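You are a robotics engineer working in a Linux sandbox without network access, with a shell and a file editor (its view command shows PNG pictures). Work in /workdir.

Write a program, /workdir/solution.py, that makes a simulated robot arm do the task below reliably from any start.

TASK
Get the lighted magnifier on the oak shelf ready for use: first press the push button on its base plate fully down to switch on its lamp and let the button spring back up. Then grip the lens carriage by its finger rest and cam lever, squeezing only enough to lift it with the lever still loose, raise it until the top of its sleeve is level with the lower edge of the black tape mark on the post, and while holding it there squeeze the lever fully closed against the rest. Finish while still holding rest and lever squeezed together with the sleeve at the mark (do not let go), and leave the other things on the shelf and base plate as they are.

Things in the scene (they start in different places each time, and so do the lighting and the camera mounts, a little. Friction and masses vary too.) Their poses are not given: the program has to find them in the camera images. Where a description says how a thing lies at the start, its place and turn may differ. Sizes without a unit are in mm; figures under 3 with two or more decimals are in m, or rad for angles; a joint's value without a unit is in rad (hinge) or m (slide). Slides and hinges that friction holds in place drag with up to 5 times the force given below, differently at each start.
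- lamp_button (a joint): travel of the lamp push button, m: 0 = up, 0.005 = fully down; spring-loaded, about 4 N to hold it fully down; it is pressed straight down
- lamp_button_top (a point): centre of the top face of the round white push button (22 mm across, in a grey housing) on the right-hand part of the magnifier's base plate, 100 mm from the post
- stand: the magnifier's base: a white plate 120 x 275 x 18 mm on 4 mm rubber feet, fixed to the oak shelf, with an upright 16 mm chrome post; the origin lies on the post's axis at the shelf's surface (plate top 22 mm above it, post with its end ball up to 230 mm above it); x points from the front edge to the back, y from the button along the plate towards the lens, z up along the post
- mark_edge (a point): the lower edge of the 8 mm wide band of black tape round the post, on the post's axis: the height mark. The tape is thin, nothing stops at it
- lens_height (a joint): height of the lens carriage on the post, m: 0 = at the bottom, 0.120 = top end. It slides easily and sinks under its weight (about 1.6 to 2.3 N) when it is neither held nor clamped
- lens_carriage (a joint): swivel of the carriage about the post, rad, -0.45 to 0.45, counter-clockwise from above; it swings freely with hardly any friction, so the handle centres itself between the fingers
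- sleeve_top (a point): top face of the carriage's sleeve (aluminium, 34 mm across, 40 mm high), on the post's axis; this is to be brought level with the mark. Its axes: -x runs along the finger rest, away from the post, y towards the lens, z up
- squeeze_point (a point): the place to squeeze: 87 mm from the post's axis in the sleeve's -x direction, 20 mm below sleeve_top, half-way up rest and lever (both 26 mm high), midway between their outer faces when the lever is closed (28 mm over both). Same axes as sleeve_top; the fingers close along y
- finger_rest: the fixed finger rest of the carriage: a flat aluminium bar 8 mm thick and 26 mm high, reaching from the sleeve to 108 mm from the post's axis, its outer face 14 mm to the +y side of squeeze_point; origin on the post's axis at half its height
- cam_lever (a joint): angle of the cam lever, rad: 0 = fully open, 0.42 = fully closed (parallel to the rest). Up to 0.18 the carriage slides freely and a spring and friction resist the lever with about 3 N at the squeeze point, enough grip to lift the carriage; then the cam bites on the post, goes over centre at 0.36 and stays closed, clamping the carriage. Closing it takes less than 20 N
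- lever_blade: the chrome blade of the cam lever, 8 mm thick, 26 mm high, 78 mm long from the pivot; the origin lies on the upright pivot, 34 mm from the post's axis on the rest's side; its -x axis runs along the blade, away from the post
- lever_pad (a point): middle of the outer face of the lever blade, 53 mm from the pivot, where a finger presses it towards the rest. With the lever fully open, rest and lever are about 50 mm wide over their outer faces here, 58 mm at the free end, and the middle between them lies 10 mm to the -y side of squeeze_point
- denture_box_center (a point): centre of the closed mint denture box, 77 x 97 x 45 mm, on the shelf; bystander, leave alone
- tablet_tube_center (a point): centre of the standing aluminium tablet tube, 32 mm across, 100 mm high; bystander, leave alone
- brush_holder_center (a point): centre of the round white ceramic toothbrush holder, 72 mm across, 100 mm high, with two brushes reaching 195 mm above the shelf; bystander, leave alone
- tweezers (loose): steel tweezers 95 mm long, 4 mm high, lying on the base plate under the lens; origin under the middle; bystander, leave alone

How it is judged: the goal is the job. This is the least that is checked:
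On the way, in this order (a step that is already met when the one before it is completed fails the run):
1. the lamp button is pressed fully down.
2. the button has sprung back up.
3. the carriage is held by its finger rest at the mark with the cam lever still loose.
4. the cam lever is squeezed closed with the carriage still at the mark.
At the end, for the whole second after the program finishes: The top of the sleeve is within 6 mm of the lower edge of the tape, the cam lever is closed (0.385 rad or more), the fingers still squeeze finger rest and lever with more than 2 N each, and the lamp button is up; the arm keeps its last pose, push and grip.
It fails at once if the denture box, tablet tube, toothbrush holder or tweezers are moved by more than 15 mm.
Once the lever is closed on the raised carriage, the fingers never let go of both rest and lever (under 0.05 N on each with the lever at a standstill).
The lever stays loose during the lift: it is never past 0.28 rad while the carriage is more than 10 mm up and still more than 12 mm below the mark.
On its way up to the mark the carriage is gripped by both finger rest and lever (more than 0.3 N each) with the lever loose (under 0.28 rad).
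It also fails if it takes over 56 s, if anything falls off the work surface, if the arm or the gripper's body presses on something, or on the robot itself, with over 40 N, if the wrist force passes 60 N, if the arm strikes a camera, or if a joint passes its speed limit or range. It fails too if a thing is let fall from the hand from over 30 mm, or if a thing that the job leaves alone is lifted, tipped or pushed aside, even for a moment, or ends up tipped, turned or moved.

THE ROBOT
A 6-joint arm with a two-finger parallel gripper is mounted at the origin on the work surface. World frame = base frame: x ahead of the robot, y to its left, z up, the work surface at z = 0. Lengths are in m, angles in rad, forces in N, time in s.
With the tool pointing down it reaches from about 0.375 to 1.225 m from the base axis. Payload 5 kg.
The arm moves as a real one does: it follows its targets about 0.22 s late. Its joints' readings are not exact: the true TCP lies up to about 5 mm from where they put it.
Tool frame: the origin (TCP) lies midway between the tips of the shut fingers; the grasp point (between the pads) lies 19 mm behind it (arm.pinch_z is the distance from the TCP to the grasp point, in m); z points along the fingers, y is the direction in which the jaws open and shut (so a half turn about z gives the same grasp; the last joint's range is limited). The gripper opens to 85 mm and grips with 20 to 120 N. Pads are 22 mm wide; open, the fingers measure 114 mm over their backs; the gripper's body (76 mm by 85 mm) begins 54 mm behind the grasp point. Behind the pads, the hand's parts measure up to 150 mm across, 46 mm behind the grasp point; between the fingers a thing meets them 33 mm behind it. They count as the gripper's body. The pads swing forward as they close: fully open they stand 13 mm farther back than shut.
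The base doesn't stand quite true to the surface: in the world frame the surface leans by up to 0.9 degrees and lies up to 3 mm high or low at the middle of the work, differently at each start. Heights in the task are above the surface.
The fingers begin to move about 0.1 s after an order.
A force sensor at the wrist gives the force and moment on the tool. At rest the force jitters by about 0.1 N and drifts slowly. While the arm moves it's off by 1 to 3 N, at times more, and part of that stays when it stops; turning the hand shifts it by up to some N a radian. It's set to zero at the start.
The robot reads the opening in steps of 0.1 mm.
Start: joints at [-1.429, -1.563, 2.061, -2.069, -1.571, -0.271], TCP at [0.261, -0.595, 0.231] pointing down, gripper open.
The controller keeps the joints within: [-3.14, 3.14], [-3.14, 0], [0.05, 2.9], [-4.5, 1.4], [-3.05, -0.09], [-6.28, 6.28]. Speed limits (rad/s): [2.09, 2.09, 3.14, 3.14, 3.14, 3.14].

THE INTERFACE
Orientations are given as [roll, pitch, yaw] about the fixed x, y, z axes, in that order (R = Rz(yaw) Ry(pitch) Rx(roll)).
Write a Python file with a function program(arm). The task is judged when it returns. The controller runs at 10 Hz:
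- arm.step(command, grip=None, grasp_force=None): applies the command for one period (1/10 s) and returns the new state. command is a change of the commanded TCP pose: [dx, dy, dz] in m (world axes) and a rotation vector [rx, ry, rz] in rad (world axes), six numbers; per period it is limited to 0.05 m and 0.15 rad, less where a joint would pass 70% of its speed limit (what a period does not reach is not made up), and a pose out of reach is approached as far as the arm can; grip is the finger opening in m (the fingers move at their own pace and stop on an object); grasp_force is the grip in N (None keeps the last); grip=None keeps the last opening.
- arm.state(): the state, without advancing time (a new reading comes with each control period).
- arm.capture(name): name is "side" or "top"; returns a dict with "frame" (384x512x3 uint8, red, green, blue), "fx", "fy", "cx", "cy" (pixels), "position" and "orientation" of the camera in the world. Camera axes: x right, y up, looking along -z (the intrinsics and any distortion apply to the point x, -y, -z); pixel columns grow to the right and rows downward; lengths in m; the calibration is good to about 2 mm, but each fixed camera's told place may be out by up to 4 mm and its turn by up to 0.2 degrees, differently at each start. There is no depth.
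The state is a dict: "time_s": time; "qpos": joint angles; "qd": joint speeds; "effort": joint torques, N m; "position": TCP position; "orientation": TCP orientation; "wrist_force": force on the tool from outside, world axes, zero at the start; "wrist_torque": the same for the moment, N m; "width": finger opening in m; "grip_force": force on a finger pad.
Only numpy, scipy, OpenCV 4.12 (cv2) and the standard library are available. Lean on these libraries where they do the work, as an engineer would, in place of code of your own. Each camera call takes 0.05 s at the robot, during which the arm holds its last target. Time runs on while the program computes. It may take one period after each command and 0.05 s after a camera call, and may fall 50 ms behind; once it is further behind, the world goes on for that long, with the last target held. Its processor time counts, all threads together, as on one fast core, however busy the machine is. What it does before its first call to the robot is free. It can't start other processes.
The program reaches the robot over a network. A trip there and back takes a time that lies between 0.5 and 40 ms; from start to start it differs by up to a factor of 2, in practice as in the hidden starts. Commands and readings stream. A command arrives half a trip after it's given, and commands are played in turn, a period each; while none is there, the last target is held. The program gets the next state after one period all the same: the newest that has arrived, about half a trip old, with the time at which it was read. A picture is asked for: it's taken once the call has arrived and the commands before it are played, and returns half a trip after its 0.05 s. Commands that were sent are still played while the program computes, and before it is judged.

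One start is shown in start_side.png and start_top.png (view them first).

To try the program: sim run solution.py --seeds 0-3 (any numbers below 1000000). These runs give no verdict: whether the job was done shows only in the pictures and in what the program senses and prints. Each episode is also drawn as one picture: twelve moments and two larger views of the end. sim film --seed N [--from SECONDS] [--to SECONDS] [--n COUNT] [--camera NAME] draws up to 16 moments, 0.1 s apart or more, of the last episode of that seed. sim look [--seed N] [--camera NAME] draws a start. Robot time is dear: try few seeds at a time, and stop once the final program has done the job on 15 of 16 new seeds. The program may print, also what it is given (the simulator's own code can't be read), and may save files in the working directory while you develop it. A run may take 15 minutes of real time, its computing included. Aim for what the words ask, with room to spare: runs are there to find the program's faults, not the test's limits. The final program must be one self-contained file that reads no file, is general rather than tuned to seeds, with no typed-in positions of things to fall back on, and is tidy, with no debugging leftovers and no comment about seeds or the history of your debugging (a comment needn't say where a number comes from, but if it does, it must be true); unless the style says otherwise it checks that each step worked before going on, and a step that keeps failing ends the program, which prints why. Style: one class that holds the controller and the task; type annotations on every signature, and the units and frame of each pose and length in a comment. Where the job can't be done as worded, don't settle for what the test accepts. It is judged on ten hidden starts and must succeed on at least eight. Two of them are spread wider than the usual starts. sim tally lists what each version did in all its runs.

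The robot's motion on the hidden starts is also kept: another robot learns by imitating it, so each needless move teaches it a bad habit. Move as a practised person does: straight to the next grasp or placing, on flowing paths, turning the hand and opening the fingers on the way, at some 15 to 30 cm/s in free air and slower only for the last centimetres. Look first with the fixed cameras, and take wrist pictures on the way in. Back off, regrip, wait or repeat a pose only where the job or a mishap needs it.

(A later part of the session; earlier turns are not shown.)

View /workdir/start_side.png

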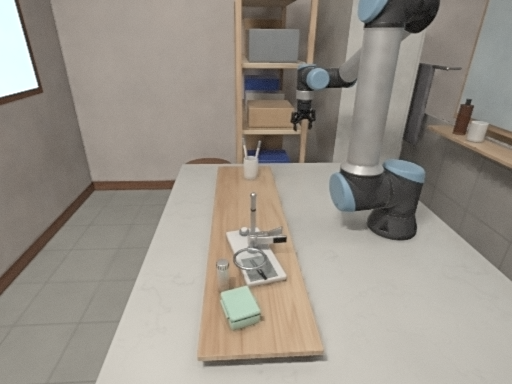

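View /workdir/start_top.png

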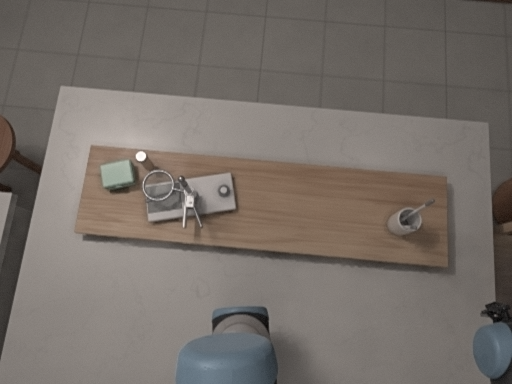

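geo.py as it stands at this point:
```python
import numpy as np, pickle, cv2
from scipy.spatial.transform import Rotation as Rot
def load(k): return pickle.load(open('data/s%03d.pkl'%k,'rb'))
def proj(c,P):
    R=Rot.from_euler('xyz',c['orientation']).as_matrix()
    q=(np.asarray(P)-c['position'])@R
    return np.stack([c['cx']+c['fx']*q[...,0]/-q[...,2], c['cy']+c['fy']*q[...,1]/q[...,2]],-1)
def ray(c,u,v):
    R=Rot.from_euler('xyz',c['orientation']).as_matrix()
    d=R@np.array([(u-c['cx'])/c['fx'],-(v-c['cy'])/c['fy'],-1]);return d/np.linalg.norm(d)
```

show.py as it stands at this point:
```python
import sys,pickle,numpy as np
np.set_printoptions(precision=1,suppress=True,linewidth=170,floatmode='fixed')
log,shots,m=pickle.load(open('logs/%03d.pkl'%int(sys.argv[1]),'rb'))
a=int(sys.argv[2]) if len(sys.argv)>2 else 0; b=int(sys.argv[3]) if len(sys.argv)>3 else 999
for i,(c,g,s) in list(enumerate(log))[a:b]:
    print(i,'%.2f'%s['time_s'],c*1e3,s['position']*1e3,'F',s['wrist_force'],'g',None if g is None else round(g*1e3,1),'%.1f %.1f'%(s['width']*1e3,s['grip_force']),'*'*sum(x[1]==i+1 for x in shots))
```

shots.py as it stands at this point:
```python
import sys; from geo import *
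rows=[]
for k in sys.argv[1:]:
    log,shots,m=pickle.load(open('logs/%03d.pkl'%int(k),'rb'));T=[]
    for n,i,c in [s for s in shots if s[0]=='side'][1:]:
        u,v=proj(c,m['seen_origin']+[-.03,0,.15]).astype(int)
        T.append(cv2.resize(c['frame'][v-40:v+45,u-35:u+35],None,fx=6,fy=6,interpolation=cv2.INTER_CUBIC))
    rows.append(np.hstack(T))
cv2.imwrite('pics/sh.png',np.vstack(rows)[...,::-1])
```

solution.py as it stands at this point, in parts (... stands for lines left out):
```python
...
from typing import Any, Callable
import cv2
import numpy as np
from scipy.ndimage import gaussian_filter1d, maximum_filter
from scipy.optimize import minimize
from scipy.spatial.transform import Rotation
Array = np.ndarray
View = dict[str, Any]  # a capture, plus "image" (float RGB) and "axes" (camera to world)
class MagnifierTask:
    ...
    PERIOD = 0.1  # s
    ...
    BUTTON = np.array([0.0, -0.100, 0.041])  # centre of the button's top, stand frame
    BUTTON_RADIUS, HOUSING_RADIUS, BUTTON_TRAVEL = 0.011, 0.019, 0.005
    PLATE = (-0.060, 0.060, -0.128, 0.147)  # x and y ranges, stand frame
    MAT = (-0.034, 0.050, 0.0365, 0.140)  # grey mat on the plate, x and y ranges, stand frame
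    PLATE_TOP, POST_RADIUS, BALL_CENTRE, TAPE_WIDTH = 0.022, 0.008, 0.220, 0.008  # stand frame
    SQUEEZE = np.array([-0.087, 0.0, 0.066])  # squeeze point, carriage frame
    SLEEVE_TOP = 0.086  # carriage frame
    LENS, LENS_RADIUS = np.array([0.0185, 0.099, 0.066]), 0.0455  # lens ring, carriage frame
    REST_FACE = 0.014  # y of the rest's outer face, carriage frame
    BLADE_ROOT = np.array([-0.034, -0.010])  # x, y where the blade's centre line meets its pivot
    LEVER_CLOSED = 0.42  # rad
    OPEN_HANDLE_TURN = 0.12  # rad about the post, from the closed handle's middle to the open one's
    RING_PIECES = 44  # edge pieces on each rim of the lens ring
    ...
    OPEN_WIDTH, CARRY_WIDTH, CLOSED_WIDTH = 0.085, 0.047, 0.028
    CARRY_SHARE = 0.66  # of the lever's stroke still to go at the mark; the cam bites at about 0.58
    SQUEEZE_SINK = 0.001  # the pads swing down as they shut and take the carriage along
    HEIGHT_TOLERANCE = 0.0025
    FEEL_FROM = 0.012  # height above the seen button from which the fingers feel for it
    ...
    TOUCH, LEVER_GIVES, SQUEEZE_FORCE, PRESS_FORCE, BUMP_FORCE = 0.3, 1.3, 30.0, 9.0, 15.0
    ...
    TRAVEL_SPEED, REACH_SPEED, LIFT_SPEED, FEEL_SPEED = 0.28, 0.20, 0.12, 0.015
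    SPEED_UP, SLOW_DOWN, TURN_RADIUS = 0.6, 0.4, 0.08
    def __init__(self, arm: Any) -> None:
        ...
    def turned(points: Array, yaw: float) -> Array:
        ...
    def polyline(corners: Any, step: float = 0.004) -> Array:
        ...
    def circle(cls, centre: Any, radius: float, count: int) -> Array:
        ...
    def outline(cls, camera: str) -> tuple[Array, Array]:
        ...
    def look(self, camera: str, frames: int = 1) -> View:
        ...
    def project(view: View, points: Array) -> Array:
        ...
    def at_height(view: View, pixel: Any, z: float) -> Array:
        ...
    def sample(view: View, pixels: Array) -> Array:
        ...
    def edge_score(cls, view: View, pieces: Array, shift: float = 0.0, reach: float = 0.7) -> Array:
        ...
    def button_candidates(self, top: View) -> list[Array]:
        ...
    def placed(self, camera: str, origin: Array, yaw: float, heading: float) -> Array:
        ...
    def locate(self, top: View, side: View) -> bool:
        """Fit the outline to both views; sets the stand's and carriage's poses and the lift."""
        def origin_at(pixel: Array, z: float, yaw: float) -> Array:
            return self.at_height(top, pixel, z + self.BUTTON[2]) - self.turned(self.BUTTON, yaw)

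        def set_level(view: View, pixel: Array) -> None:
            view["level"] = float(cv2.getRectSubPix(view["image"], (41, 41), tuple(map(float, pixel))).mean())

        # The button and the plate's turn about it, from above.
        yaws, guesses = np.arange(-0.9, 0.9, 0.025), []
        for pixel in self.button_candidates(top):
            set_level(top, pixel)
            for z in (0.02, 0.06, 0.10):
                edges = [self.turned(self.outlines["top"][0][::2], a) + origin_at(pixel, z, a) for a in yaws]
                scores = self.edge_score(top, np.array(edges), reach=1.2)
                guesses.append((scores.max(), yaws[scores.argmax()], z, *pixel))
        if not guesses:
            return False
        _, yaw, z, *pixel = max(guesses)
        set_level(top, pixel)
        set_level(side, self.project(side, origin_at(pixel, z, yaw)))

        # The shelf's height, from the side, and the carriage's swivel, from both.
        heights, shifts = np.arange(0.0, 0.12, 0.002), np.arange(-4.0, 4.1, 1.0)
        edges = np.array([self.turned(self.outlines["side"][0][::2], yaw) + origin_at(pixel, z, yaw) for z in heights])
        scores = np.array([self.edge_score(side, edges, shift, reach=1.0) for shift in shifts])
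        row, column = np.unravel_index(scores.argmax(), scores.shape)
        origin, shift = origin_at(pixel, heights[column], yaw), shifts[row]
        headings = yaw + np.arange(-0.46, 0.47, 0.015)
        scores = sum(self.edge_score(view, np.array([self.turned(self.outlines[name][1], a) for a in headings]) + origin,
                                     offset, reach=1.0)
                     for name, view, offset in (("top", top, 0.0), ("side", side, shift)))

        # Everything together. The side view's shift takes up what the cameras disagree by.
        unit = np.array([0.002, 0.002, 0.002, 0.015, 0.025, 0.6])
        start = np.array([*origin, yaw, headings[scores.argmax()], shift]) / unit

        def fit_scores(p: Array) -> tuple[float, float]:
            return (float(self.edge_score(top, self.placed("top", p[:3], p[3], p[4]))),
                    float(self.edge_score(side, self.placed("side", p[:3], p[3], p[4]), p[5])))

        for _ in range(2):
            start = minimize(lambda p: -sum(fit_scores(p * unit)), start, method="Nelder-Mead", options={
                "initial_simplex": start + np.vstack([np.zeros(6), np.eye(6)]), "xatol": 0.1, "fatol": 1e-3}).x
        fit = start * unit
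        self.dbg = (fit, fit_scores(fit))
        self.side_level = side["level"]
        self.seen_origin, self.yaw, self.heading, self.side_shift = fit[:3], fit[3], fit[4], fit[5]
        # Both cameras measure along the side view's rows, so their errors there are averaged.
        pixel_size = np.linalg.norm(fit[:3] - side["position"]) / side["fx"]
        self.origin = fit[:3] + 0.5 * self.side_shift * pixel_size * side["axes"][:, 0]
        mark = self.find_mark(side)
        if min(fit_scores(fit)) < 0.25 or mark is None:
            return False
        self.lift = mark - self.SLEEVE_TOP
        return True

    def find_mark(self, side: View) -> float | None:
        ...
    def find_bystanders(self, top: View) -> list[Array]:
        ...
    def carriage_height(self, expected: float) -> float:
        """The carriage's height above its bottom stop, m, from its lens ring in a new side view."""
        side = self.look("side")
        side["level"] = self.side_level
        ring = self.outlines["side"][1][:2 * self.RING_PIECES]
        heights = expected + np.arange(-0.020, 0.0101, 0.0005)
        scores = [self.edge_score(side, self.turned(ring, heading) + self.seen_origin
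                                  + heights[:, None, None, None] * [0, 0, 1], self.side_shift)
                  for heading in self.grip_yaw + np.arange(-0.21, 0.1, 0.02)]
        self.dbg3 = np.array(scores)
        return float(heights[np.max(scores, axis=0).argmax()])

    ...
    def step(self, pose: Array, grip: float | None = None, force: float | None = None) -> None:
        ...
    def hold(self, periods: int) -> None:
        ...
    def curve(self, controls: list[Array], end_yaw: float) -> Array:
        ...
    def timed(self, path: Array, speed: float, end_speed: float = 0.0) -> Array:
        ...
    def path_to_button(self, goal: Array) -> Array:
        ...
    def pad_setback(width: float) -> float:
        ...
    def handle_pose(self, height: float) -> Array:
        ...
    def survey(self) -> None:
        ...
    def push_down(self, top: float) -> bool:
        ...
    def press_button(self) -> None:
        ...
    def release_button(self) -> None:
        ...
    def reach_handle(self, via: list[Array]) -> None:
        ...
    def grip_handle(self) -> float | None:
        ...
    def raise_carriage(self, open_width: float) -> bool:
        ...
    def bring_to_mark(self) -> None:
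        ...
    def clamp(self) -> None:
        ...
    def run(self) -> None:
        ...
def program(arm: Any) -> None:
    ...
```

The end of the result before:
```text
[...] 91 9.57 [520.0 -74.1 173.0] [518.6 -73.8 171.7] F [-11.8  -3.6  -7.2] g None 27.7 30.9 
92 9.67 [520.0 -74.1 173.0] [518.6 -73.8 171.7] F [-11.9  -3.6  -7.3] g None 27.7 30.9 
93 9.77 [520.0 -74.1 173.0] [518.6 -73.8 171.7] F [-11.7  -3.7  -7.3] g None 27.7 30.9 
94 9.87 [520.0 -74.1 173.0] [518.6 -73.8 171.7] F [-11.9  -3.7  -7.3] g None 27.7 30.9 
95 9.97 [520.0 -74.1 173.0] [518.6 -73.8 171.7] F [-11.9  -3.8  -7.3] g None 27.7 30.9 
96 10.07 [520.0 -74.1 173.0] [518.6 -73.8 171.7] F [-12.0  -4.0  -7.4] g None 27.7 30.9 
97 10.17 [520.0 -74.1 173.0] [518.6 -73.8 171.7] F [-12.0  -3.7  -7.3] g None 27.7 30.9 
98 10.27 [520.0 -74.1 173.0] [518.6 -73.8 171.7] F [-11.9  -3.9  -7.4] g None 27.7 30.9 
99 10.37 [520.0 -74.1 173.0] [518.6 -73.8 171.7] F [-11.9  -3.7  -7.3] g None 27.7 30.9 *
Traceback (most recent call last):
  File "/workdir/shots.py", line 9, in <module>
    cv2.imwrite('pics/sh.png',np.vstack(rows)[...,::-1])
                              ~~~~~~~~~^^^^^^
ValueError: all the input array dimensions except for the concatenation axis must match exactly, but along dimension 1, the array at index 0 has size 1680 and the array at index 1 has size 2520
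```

```bash
cd /workdir; sed -i "s/    rows.append(np.hstack(T))/    T=T[:2]+T[-2:]; rows.append(np.hstack(T))/" shots.py; python3 shots.py 1 2 3
cat > ring2.py <<'E'
import sys; from geo import *; from solution import MagnifierTask as M
for k in sys.argv[1:]:
    log,shots,d=pickle.load(open('logs/%03d.pkl'%int(k),'rb'))
    class A:
        def capture(s,n): return s.c
    m=M(A()); vars(m).update(d); S=[s for s in shots if s[0]=='side']
    if 'side_level' not in d: m.side_level=130; m.grip_yaw=m.heading+.05
    m.arm.c=S[0][2]; bg=m.look('side')
    z0=min(s['position'][2] for c,g,s in log if 0.04<s['width']<0.056 and s['grip_force']>2); w0=.051
    print(k,'lift %.1f'%(m.lift*1e3), m.grip_yaw)
    for n,i,c in S[1:]:
        m.arm.c=c; e=m.lift if i and log[i-1][0][2]>m.origin[2]+.075 else 0
        s=log[i-1][2]; rob=s['position'][2]-z0-m.pad_setback(w0)+m.pad_setback(s['width']) if e else 0
        side=m.look('side'); side['level']=m.side_level
        H=e+np.arange(-.02,.0101,.0005); HD=m.grip_yaw+np.arange(-.25,.1,.01)
        a=np.linspace(0,2*np.pi,61); C=m.LENS+m.LENS_RADIUS*np.c_[np.cos(a),np.sin(a),0*a]; Tn=np.c_[-np.sin(a),np.cos(a),0*a]
        res={}
        for hd in HD:
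            Cw=m.turned(C,hd)+m.seen_origin; N=np.cross(m.turned(Tn,hd),Cw+[0,0,e]-side['position']); N/=np.linalg.norm(N,axis=1)[:,None]
            up=H[:,None,None,None]*[0,0,1]
            for r in(.003,.004):
                P=np.concatenate([np.stack([Q[:-1],Q[1:]],1) for Q in(Cw+r*N,Cw-r*N)])
                res.setdefault('sil%g'%r,[]).append(m.edge_score(side,P+up,m.side_shift))
            col=m.sample(side,m.project(side,np.stack([Cw+.0065*N,Cw,Cw-.0065*N])+up)+[m.side_shift,0])
            rid=np.minimum(np.linalg.norm(col[:,0]-col[:,1],axis=-1),np.linalg.norm(col[:,2]-col[:,1],axis=-1)); res.setdefault('ridge',[]).append((rid/(rid+.3*m.side_level)).mean(-1))
            X=np.linspace(-.104,-.066,16); P=np.array([[(x,.014,.066+dz) for x in X] for dz in(.014,.007,0,-.007,-.014)])
            g=m.sample(side,m.project(side,m.turned(P,hd)+m.seen_origin+up)+[m.side_shift,0]).mean(-1)
            pad=np.clip(np.minimum(g[:,0],g[:,4])-g[:,1:4].mean(1),0,None).mean(-1)/m.side_level
            res.setdefault('pad',[]).append(pad)
        res['both']=np.array(res['pad'])+np.array(res['sil0.004']);res['both2']=np.array(res['pad'])+np.array(res['ridge'])
        o=''
        for key,sc in res.items():
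            sc=np.array(sc);r,q=np.unravel_index(sc.argmax(),sc.shape);pr=sc.max(0);pr[max(0,q-8):q+9]=0
            o+=' | %s %+.1f %+.2f %.2f/%.2f'%(key,(H[q]-rob)*1e3,HD[r]-m.grip_yaw,sc.max(),pr.max())
        print('  %3d rob%+.1f'%(i,(rob-e)*1e3),o)
E
python3 ring2.py 0 1 2 3
```

View /workdir/pics/sh.png

```text
0 lift 79.0 -0.04246978392274961
    0 rob+0.0  | sil0.003 +1.0 -0.04 0.55/0.49 | sil0.004 +0.5 -0.04 0.57/0.47 | ridge +0.5 -0.04 0.53/0.42 | pad -5.0 +0.00 0.55/0.55 | both -1.0 -0.05 1.10/0.98 | both2 -0.5 -0.05 1.03/0.95
   46 rob+0.0  | sil0.003 +0.5 -0.03 0.53/0.48 | sil0.004 +0.5 -0.03 0.56/0.47 | ridge +0.5 -0.04 0.52/0.42 | pad -10.5 +0.09 0.43/0.43 | both -1.5 -0.05 0.96/0.87 | both2 -0.5 -0.04 0.89/0.84
   76 rob+0.0  | sil0.003 +2.0 -0.10 0.52/0.49 | sil0.004 +1.5 -0.11 0.54/0.46 | ridge +1.5 -0.11 0.51/0.41 | pad -1.0 -0.11 0.22/0.21 | both +0.0 -0.11 0.73/0.62 | both2 +1.0 -0.11 0.69/0.60
   90 rob-1.1  | sil0.003 -7.4 -0.10 0.52/0.45 | sil0.004 -7.9 -0.10 0.53/0.43 | ridge -6.4 -0.10 0.50/0.38 | pad -7.4 -0.16 0.32/0.31 | both -8.9 -0.11 0.83/0.70 | both2 -8.4 -0.11 0.77/0.62
  106 rob-0.9  | sil0.003 -8.6 -0.09 0.48/0.43 | sil0.004 -9.1 -0.11 0.49/0.43 | ridge -7.6 -0.10 0.45/0.37 | pad -7.1 -0.17 0.32/0.29 | both -9.6 -0.11 0.80/0.67 | both2 -9.6 -0.10 0.72/0.56
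  116 rob-0.9  | sil0.003 -8.6 -0.10 0.48/0.43 | sil0.004 -8.6 -0.10 0.49/0.42 | ridge -7.6 -0.11 0.45/0.37 | pad -6.1 -0.20 0.32/0.30 | both -9.6 -0.11 0.79/0.67 | both2 -9.6 -0.10 0.73/0.57
1 lift 79.0 0.027530216077250383
    0 rob+0.0  | sil0.003 +1.0 -0.11 0.51/0.45 | sil0.004 +0.5 -0.11 0.54/0.43 | ridge +0.5 -0.11 0.50/0.39 | pad -5.0 -0.07 0.46/0.46 | both -1.0 -0.12 0.97/0.86 | both2 -0.5 -0.12 0.91/0.83
   85 rob-1.1  | sil0.003 +0.1 -0.14 0.47/0.39 | sil0.004 -0.4 -0.14 0.48/0.39 | ridge +0.6 -0.15 0.44/0.31 | pad +0.6 -0.22 0.27/0.25 | both -1.4 -0.16 0.70/0.58 | both2 -0.4 -0.15 0.63/0.50
   90 rob-3.3  | sil0.003 -1.2 -0.05 0.46/0.42 | sil0.004 -1.2 -0.04 0.47/0.44 | ridge +1.8 -0.06 0.43/0.37 | pad +1.8 -0.13 0.16/0.16 | both -1.7 -0.04 0.63/0.54 | both2 +0.8 -0.07 0.56/0.50
  100 rob-3.3  | sil0.003 -1.2 -0.05 0.46/0.42 | sil0.004 -1.7 -0.04 0.47/0.44 | ridge +1.8 -0.06 0.43/0.36 | pad -5.7 +0.09 0.16/0.15 | both -1.7 -0.04 0.62/0.54 | both2 +0.3 -0.06 0.55/0.48
2 lift 90.9 -0.22472269948624912
    0 rob+0.0  | sil0.003 +0.5 -0.13 0.47/0.44 | sil0.004 +1.0 -0.13 0.49/0.42 | ridge +2.0 -0.12 0.43/0.37 | pad +1.5 -0.14 0.66/0.63 | both +1.0 -0.13 1.15/0.99 | both2 +1.0 -0.13 1.08/0.87
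   87 rob-0.8  | sil0.003 -0.7 -0.15 0.46/0.39 | sil0.004 -0.7 -0.15 0.49/0.37 | ridge -0.7 -0.15 0.43/0.32 | pad -0.7 -0.15 0.21/0.18 | both -0.7 -0.15 0.70/0.51 | both2 -0.7 -0.15 0.64/0.40
   92 rob-3.0  | sil0.003 -0.5 -0.16 0.47/0.42 | sil0.004 -0.5 -0.16 0.49/0.40 | ridge -1.5 -0.16 0.43/0.36 | pad -0.5 -0.17 0.23/0.19 | both -0.5 -0.16 0.72/0.56 | both2 -1.0 -0.16 0.66/0.44
   98 rob+3.4  | sil0.003 -0.9 -0.16 0.48/0.41 | sil0.004 -0.9 -0.16 0.50/0.39 | ridge -1.4 -0.15 0.44/0.36 | pad -0.4 -0.17 0.13/0.10 | both -0.4 -0.16 0.62/0.45 | both2 -0.9 -0.15 0.56/0.38
  103 rob+0.8  | sil0.003 -0.3 -0.07 0.48/0.40 | sil0.004 +0.2 -0.07 0.50/0.37 | ridge +0.2 -0.07 0.45/0.32 | pad -1.8 -0.03 0.23/0.20 | both -0.3 -0.07 0.72/0.57 | both2 -0.3 -0.07 0.67/0.44
  113 rob+0.8  | sil0.003 -0.3 -0.07 0.47/0.40 | sil0.004 +0.2 -0.07 0.49/0.37 | ridge -0.3 -0.07 0.44/0.34 | pad -0.8 -0.05 0.22/0.20 | both -0.3 -0.07 0.70/0.55 | both2 -0.3 -0.07 0.66/0.43
3 lift 49.0 0.4565269850296626
    0 rob+0.0  | sil0.003 -1.0 -0.13 0.61/0.53 | sil0.004 -0.5 -0.12 0.61/0.53 | ridge +0.0 -0.12 0.58/0.50 | pad -4.0 -0.07 1.02/0.99 | both -0.5 -0.12 1.61/1.50 | both2 -0.5 -0.12 1.57/1.42
   95 rob-0.8  | sil0.003 -4.7 -0.22 0.59/0.53 | sil0.004 -3.7 -0.21 0.60/0.49 | ridge -3.2 -0.21 0.57/0.47 | pad -18.2 +0.09 0.34/0.30 | both -3.7 -0.20 0.81/0.73 | both2 -3.2 -0.21 0.79/0.71
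  101 rob+5.5  | sil0.003 -5.0 -0.21 0.59/0.52 | sil0.004 -3.5 -0.21 0.60/0.51 | ridge -4.5 -0.21 0.58/0.46 | pad -17.5 +0.09 0.30/0.28 | both -3.0 -0.20 0.78/0.74 | both2 -2.5 -0.21 0.76/0.69
  106 rob+2.8  | sil0.003 -5.3 -0.13 0.59/0.54 | sil0.004 -4.8 -0.13 0.58/0.55 | ridge -3.8 -0.13 0.59/0.46 | pad -15.3 +0.09 0.17/0.15 | both -3.8 -0.12 0.70/0.59 | both2 -3.3 -0.13 0.71/0.55
  116 rob+2.8  | sil0.003 -5.3 -0.13 0.58/0.53 | sil0.004 -3.8 -0.12 0.58/0.49 | ridge -3.3 -0.13 0.58/0.47 | pad -15.3 +0.09 0.20/0.18 | both -3.8 -0.12 0.72/0.62 | both2 -3.3 -0.13 0.72/0.57
```

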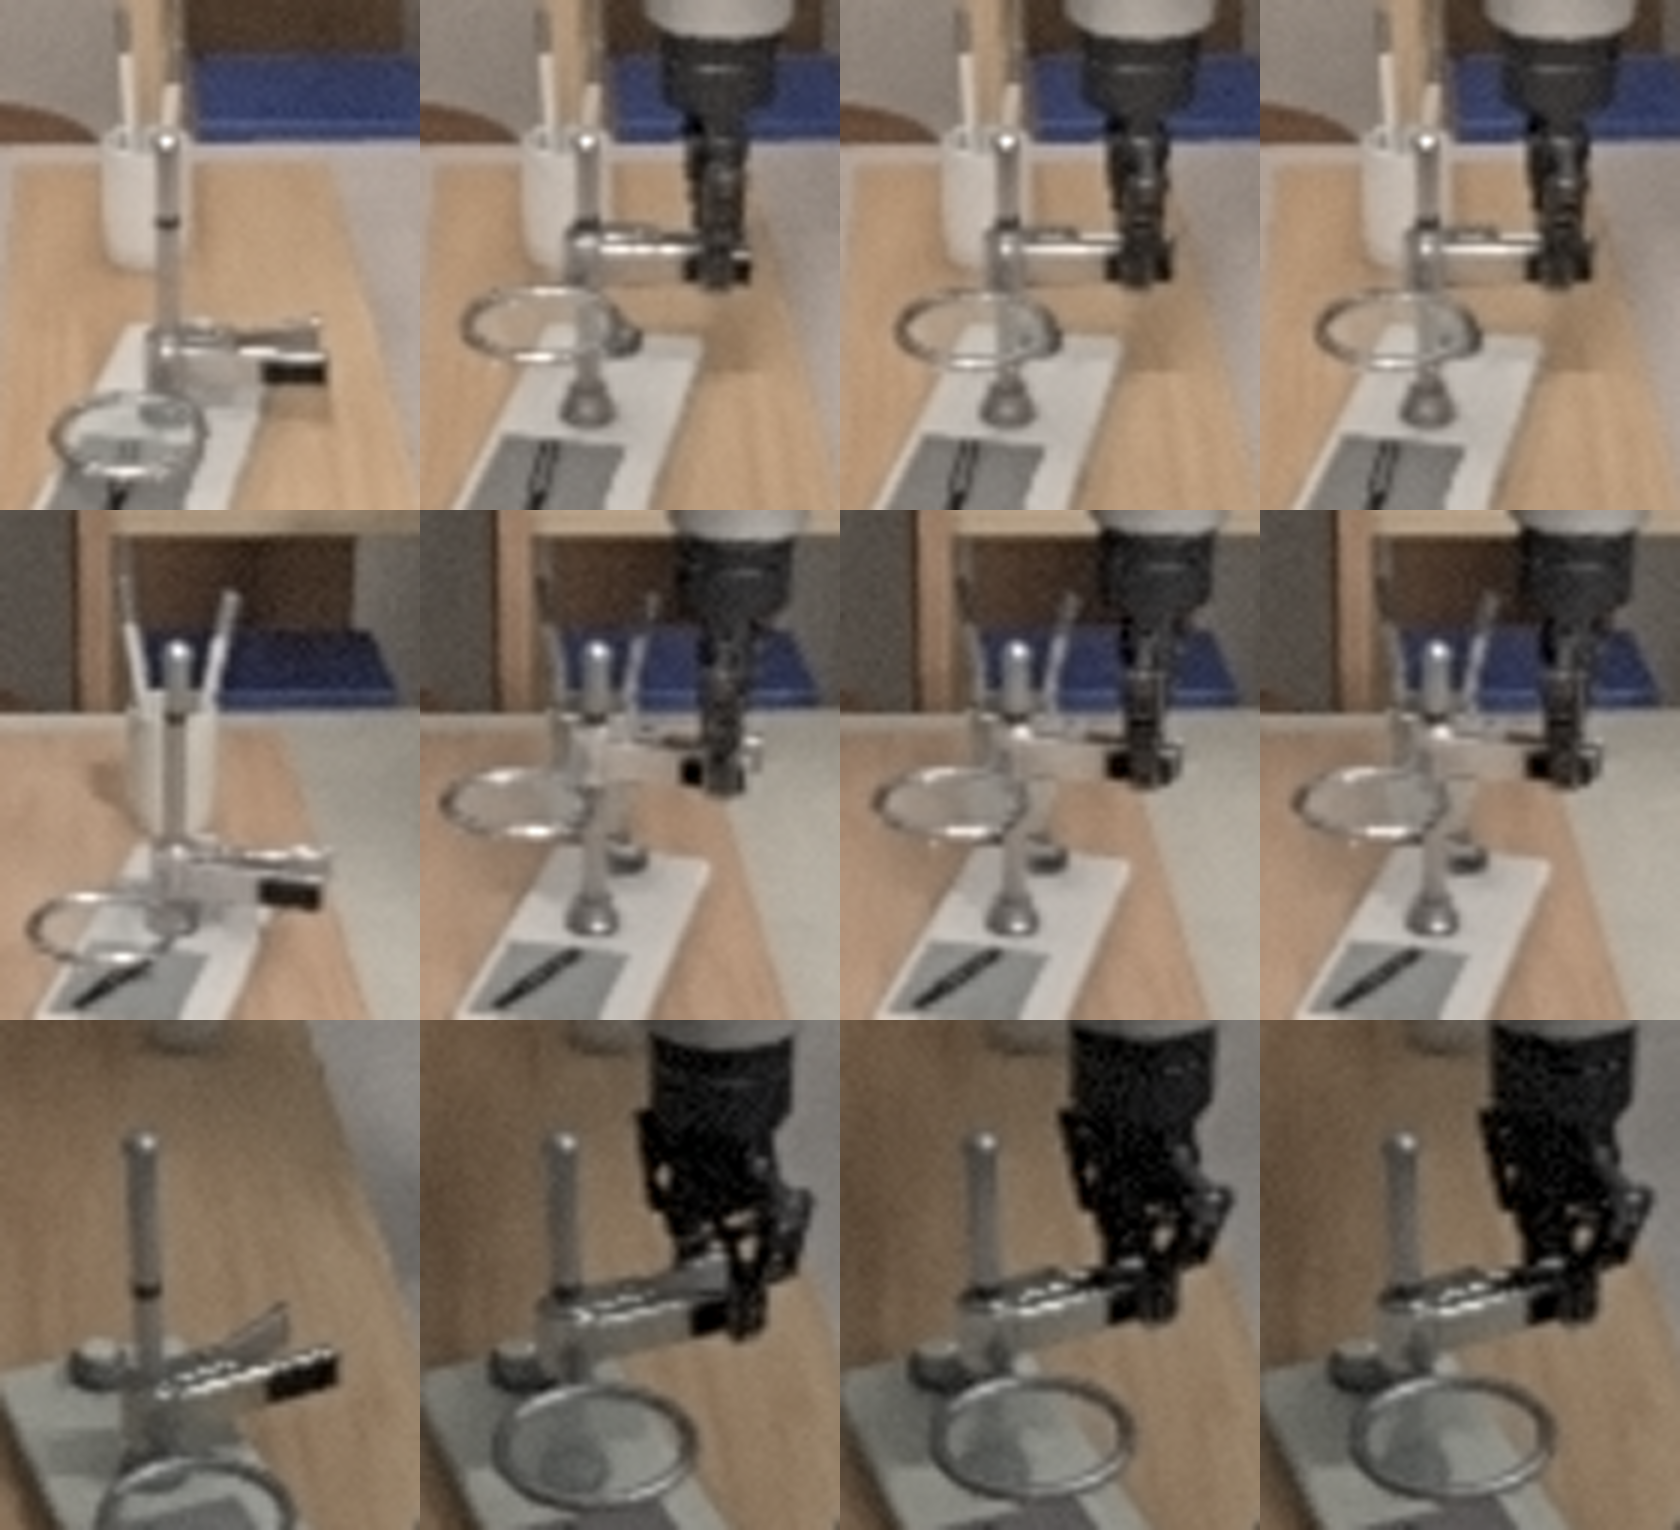

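```bash
cd /workdir; python3 show.py 3 72 110; python3 show.py 2 58 104
```

```text
72 7.52 [529.9 173.6 124.5] [544.3 153.4 148.3] F [-0.6  3.9  1.7] g 85.0 84.5 0.0 
73 7.62 [529.6 175.0 111.3] [536.6 163.8 138.4] F [-0.8  4.0 -0.5] g 85.0 85.0 0.0 
74 7.72 [529.5 175.2 101.8] [532.6 170.1 125.9] F [0.4 4.1 0.6] g 85.0 85.0 0.0 
75 7.82 [529.5 175.2  96.1] [530.8 173.1 114.1] F [-0.7  4.2  1.2] g 85.0 85.0 0.0 
76 7.92 [529.5 175.2  94.2] [530.0 174.4 104.9] F [-0.4  3.2  0.0] g 85.0 85.0 0.0 
77 8.02 [529.5 175.2  94.2] [529.6 174.9  99.0] F [0.4 4.3 0.2] g 78.0 85.0 0.0 
78 8.12 [529.5 175.2  94.2] [529.6 175.0  96.1] F [1.4 2.8 1.5] g 68.0 78.1 0.7 
79 8.22 [529.5 175.2  94.2] [529.7 175.1  95.0] F [1.2 2.8 0.7] g 62.0 68.2 0.7 
80 8.32 [529.5 175.2  94.2] [529.6 175.1  94.5] F [0.9 2.4 1.3] g 60.0 62.0 0.7 
81 8.42 [529.5 175.2  94.2] [529.7 175.1  94.4] F [0.9 2.2 1.6] g 58.0 60.0 0.7 
82 8.52 [529.5 175.2  94.2] [529.7 175.1  94.3] F [0.5 2.1 1.6] g 56.0 58.0 0.7 
83 8.62 [529.5 175.2  94.2] [529.7 175.1  94.3] F [0.5 2.1 1.4] g 54.0 56.0 0.7 
84 8.72 [529.5 175.2  94.2] [529.5 175.2  94.2] F [-1.1  3.5  2.2] g 52.0 54.1 3.2 
85 8.82 [529.5 175.2  96.9] [529.3 175.2  94.2] F [-3.2  3.6  3.4] g 52.1 52.1 3.6 
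86 8.92 [529.5 175.2 105.1] [529.3 175.2  95.1] F [-1.9  5.0  0.1] g 51.4 52.1 2.4 
87 9.02 [529.5 175.2 116.5] [529.2 175.3  98.7] F [ 0.7  4.7 -3.5] g 50.7 51.5 3.2 
88 9.12 [529.5 175.2 127.9] [529.2 175.2 106.0] F [-0.1  4.7 -2.5] g 50.1 50.8 3.3 
89 9.22 [529.5 175.2 136.9] [529.3 175.2 115.6] F [-0.2  4.7 -1.9] g 49.4 50.1 3.4 
90 9.32 [529.5 175.2 142.4] [529.3 175.2 125.6] F [-1.0  4.4 -2.5] g 48.7 49.5 3.5 
91 9.42 [529.5 175.2 144.2] [529.3 175.2 133.9] F [-1.7  4.4 -2.4] g 48.0 48.7 3.5 
92 9.52 [529.5 175.2 144.2] [529.3 175.2 139.4] F [-1.7  4.3 -1.7] g 47.3 48.0 3.5 
93 9.62 [529.5 175.2 144.2] [529.3 175.2 142.1] F [-1.8  4.3 -1.5] g 46.6 47.3 3.6 
94 9.72 [529.5 175.2 144.2] [529.2 175.2 143.2] F [-1.6  4.0 -1.8] g 45.9 46.7 3.6 *
95 9.87 [529.5 175.2 145.9] [529.1 175.2 143.7] F [-2.0  3.9 -2.1] g None 46.0 3.6 
96 9.97 [529.5 175.2 149.1] [529.1 175.2 144.4] F [-2.2  3.9 -2.7] g None 46.0 3.6 
97 10.07 [529.5 175.2 150.2] [529.1 175.2 146.1] F [-1.4  4.1 -2.2] g None 46.0 3.6 
98 10.17 [529.5 175.2 150.2] [529.1 175.2 148.0] F [-1.9  4.0 -1.3] g None 46.0 3.5 
99 10.27 [529.5 175.2 150.2] [529.1 175.2 149.1] F [-1.5  3.7 -2.0] g None 46.0 3.6 
100 10.37 [529.5 175.2 150.2] [529.2 175.2 149.6] F [-1.4  3.9 -2.1] g None 46.0 3.6 *
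101 10.52 [529.5 175.2 150.2] [529.2 175.2 149.8] F [-1.0  3.9 -1.9] g 0.0 46.0 3.5 
102 10.62 [529.5 175.2 150.2] [528.0 175.0 149.1] F [-20.6  -6.0   2.0] g None 32.9 12.4 
103 10.72 [529.5 175.2 150.2] [528.1 174.8 149.1] F [-10.4  -4.0  -4.3] g None 28.6 32.2 
104 10.82 [529.5 175.2 150.2] [528.1 174.8 149.1] F [-9.6 -3.6 -4.6] g None 28.6 32.2 
105 10.92 [529.5 175.2 150.2] [528.1 174.8 149.0] F [-9.5 -3.7 -4.7] g None 28.6 32.2 *
106 11.07 [529.5 175.2 150.2] [528.1 174.8 149.0] F [-9.5 -3.8 -4.6] g None 28.6 32.2 
107 11.18 [529.5 175.2 150.2] [528.1 174.8 149.0] F [-9.5 -3.7 -4.6] g None 28.6 32.2 
108 11.28 [529.5 175.2 150.2] [528.1 174.8 149.0] F [-9.6 -3.6 -4.6] g None 28.6 32.2 
109 11.38 [529.5 175.2 150.2] [528.1 174.8 149.0] F [-9.2 -3.7 -4.5] g None 28.6 32.2 
58 6.12 [ 473.6 -149.7  154.2] [ 486.3 -188.2  153.3] F [-4.0 -0.7  0.6] g 85.0 58.1 0.0 
59 6.22 [ 475.1 -133.1  143.9] [ 479.9 -170.5  154.7] F [-5.0 -2.2  1.0] g 85.0 72.4 0.0 
60 6.33 [ 477.2 -126.0  127.8] [ 477.1 -152.9  151.0] F [-4.8 -0.9  2.4] g 85.0 84.5 0.0 
61 6.42 [ 477.8 -124.6  114.0] [ 476.8 -139.1  141.5] F [-4.6  0.1 -0.4] g 85.0 85.0 0.0 
62 6.53 [ 477.9 -124.3  104.0] [ 477.3 -130.9  128.9] F [-4.1 -1.4 -0.5] g 85.0 85.0 0.0 
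63 6.62 [ 477.9 -124.3   98.1] [ 477.7 -127.0  116.8] F [-3.8 -0.5 -0.3] g 85.0 85.0 0.0 
64 6.72 [ 477.9 -124.3   96.1] [ 477.8 -125.4  107.3] F [-2.7 -0.8 -0.3] g 85.0 85.0 0.0 
65 6.83 [ 477.9 -124.3   96.1] [ 477.8 -124.7  101.1] F [-2.8 -0.9 -0.5] g 78.0 85.0 0.0 
66 6.92 [ 477.9 -124.3   96.1] [ 477.8 -124.4   98.0] F [-3.8 -0.4  0.1] g 68.0 78.1 0.0 
67 7.03 [ 477.9 -124.3   96.1] [ 477.9 -124.3   96.8] F [-3.4 -1.0 -0.4] g 62.0 68.2 0.0 
68 7.12 [ 477.9 -124.3   96.1] [ 477.9 -124.4   96.4] F [-4.6 -2.2  1.2] g 60.0 62.0 0.7 
69 7.22 [ 477.9 -124.3   96.1] [ 478.0 -124.5   96.2] F [-4.1 -2.1  1.0] g 58.0 60.0 0.7 
70 7.33 [ 477.9 -124.3   96.1] [ 478.0 -124.5   96.2] F [-4.1 -2.0  1.1] g 56.0 58.0 0.7 
71 7.42 [ 477.9 -124.3   96.1] [ 478.0 -124.5   96.2] F [-4.4 -2.1  0.7] g 54.0 56.0 0.7 
72 7.53 [ 477.9 -124.3   96.1] [ 477.9 -124.3   96.1] F [-4.4 -0.1  1.9] g 52.0 54.1 3.2 
73 7.62 [ 477.9 -124.3   98.6] [ 477.8 -124.2   96.0] F [-6.3  1.4  2.6] g 52.1 52.1 3.6 
74 7.72 [ 477.9 -124.3  106.3] [ 477.7 -124.2   96.9] F [-4.3  1.5 -0.3] g 51.7 52.1 2.4 
75 7.83 [ 477.9 -124.3  117.3] [ 477.7 -124.1  100.3] F [-1.9  0.8 -3.5] g 51.2 51.7 3.2 
76 7.92 [ 477.9 -124.3  128.4] [ 477.7 -124.1  107.2] F [-3.2  1.3 -3.0] g 50.7 51.2 3.3 
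77 8.03 [ 477.9 -124.3  139.5] [ 477.7 -124.1  116.5] F [-4.5  0.6 -4.0] g 50.2 50.8 3.4 
78 8.12 [ 477.9 -124.3  150.6] [ 477.7 -124.2  126.9] F [-5.8  0.6 -2.7] g 49.7 50.3 3.5 
79 8.22 [ 477.9 -124.3  161.7] [ 477.7 -124.2  137.7] F [-5.9  0.9 -2.4] g 49.3 49.7 3.5 
80 8.32 [ 477.9 -124.3  172.6] [ 477.7 -124.2  148.7] F [-5.4 -1.1 -2.3] g 48.8 49.3 3.5 
81 8.43 [ 477.9 -124.3  181.2] [ 477.7 -124.2  159.7] F [-5.8  0.2 -2.4] g 48.3 48.8 3.6 
82 8.53 [ 477.9 -124.3  186.3] [ 477.7 -124.2  169.8] F [-6.2  1.5 -3.2] g 47.8 48.4 3.6 
83 8.62 [ 477.9 -124.3  188.0] [ 477.7 -124.2  178.0] F [-6.1 -0.3 -3.0] g 47.3 47.9 3.6 
84 8.72 [ 477.9 -124.3  188.0] [ 477.7 -124.1  183.2] F [-5.3  0.8 -2.0] g 46.9 47.3 3.7 
85 8.82 [ 477.9 -124.3  188.0] [ 477.6 -124.1  185.9] F [-5.8  1.1 -3.1] g 46.4 46.9 3.7 
86 8.93 [ 477.9 -124.3  188.0] [ 477.6 -124.1  187.0] F [-5.9  0.8 -2.3] g 45.9 46.4 3.7 *
87 9.07 [ 477.9 -124.3  186.2] [ 477.6 -124.1  187.4] F [-6.0  0.6 -2.4] g None 46.0 3.7 
88 9.18 [ 477.9 -124.3  185.0] [ 477.6 -124.1  187.0] F [-6.5  0.8 -1.7] g None 46.0 3.6 
89 9.28 [ 477.9 -124.3  185.0] [ 477.6 -124.1  185.9] F [-6.1  0.9 -1.4] g None 46.0 3.7 
90 9.38 [ 477.9 -124.3  185.0] [ 477.6 -124.1  185.2] F [-5.6  1.0 -1.9] g None 46.0 3.7 
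91 9.47 [ 477.9 -124.3  185.0] [ 477.6 -124.1  184.8] F [-5.8  0.8 -1.9] g None 46.0 3.7 *
92 9.62 [ 477.9 -124.3  186.9] [ 477.6 -124.1  184.7] F [-5.6  0.8 -2.0] g None 46.0 3.7 
93 9.72 [ 477.9 -124.3  190.7] [ 477.5 -124.0  185.3] F [-5.6  0.5 -3.2] g None 46.0 3.6 
94 9.82 [ 477.9 -124.3  192.0] [ 477.5 -124.0  187.2] F [-5.1  0.6 -2.7] g None 46.0 3.6 
95 9.93 [ 477.9 -124.3  192.0] [ 477.6 -124.1  189.4] F [-6.0  0.9 -2.4] g None 46.0 3.6 
96 10.03 [ 477.9 -124.3  192.0] [ 477.6 -124.1  190.7] F [-6.4  0.9 -3.1] g None 46.0 3.6 
97 10.12 [ 477.9 -124.3  192.0] [ 477.6 -124.1  191.3] F [-5.8  1.0 -2.7] g None 46.0 3.6 *
98 10.28 [ 477.9 -124.3  192.0] [ 477.6 -124.1  191.5] F [-5.3  0.6 -2.6] g 0.0 46.0 3.6 
99 10.38 [ 477.9 -124.3  192.0] [ 476.7 -123.6  190.9] F [-14.0   4.0   1.3] g None 32.9 5.6 
100 10.48 [ 477.9 -124.3  192.0] [ 476.8 -123.9  191.0] F [-15.9  -0.5  -4.5] g None 27.4 32.3 
101 10.58 [ 477.9 -124.3  192.0] [ 476.7 -123.8  190.9] F [-14.8  -1.0  -5.4] g None 27.4 32.3 
102 10.68 [ 477.9 -124.3  192.0] [ 476.7 -123.8  190.9] F [-14.7  -0.8  -5.3] g None 27.4 32.3 *
103 10.83 [ 477.9 -124.3  192.0] [ 476.7 -123.9  190.9] F [-14.9  -1.0  -5.3] g None 27.4 32.3
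```

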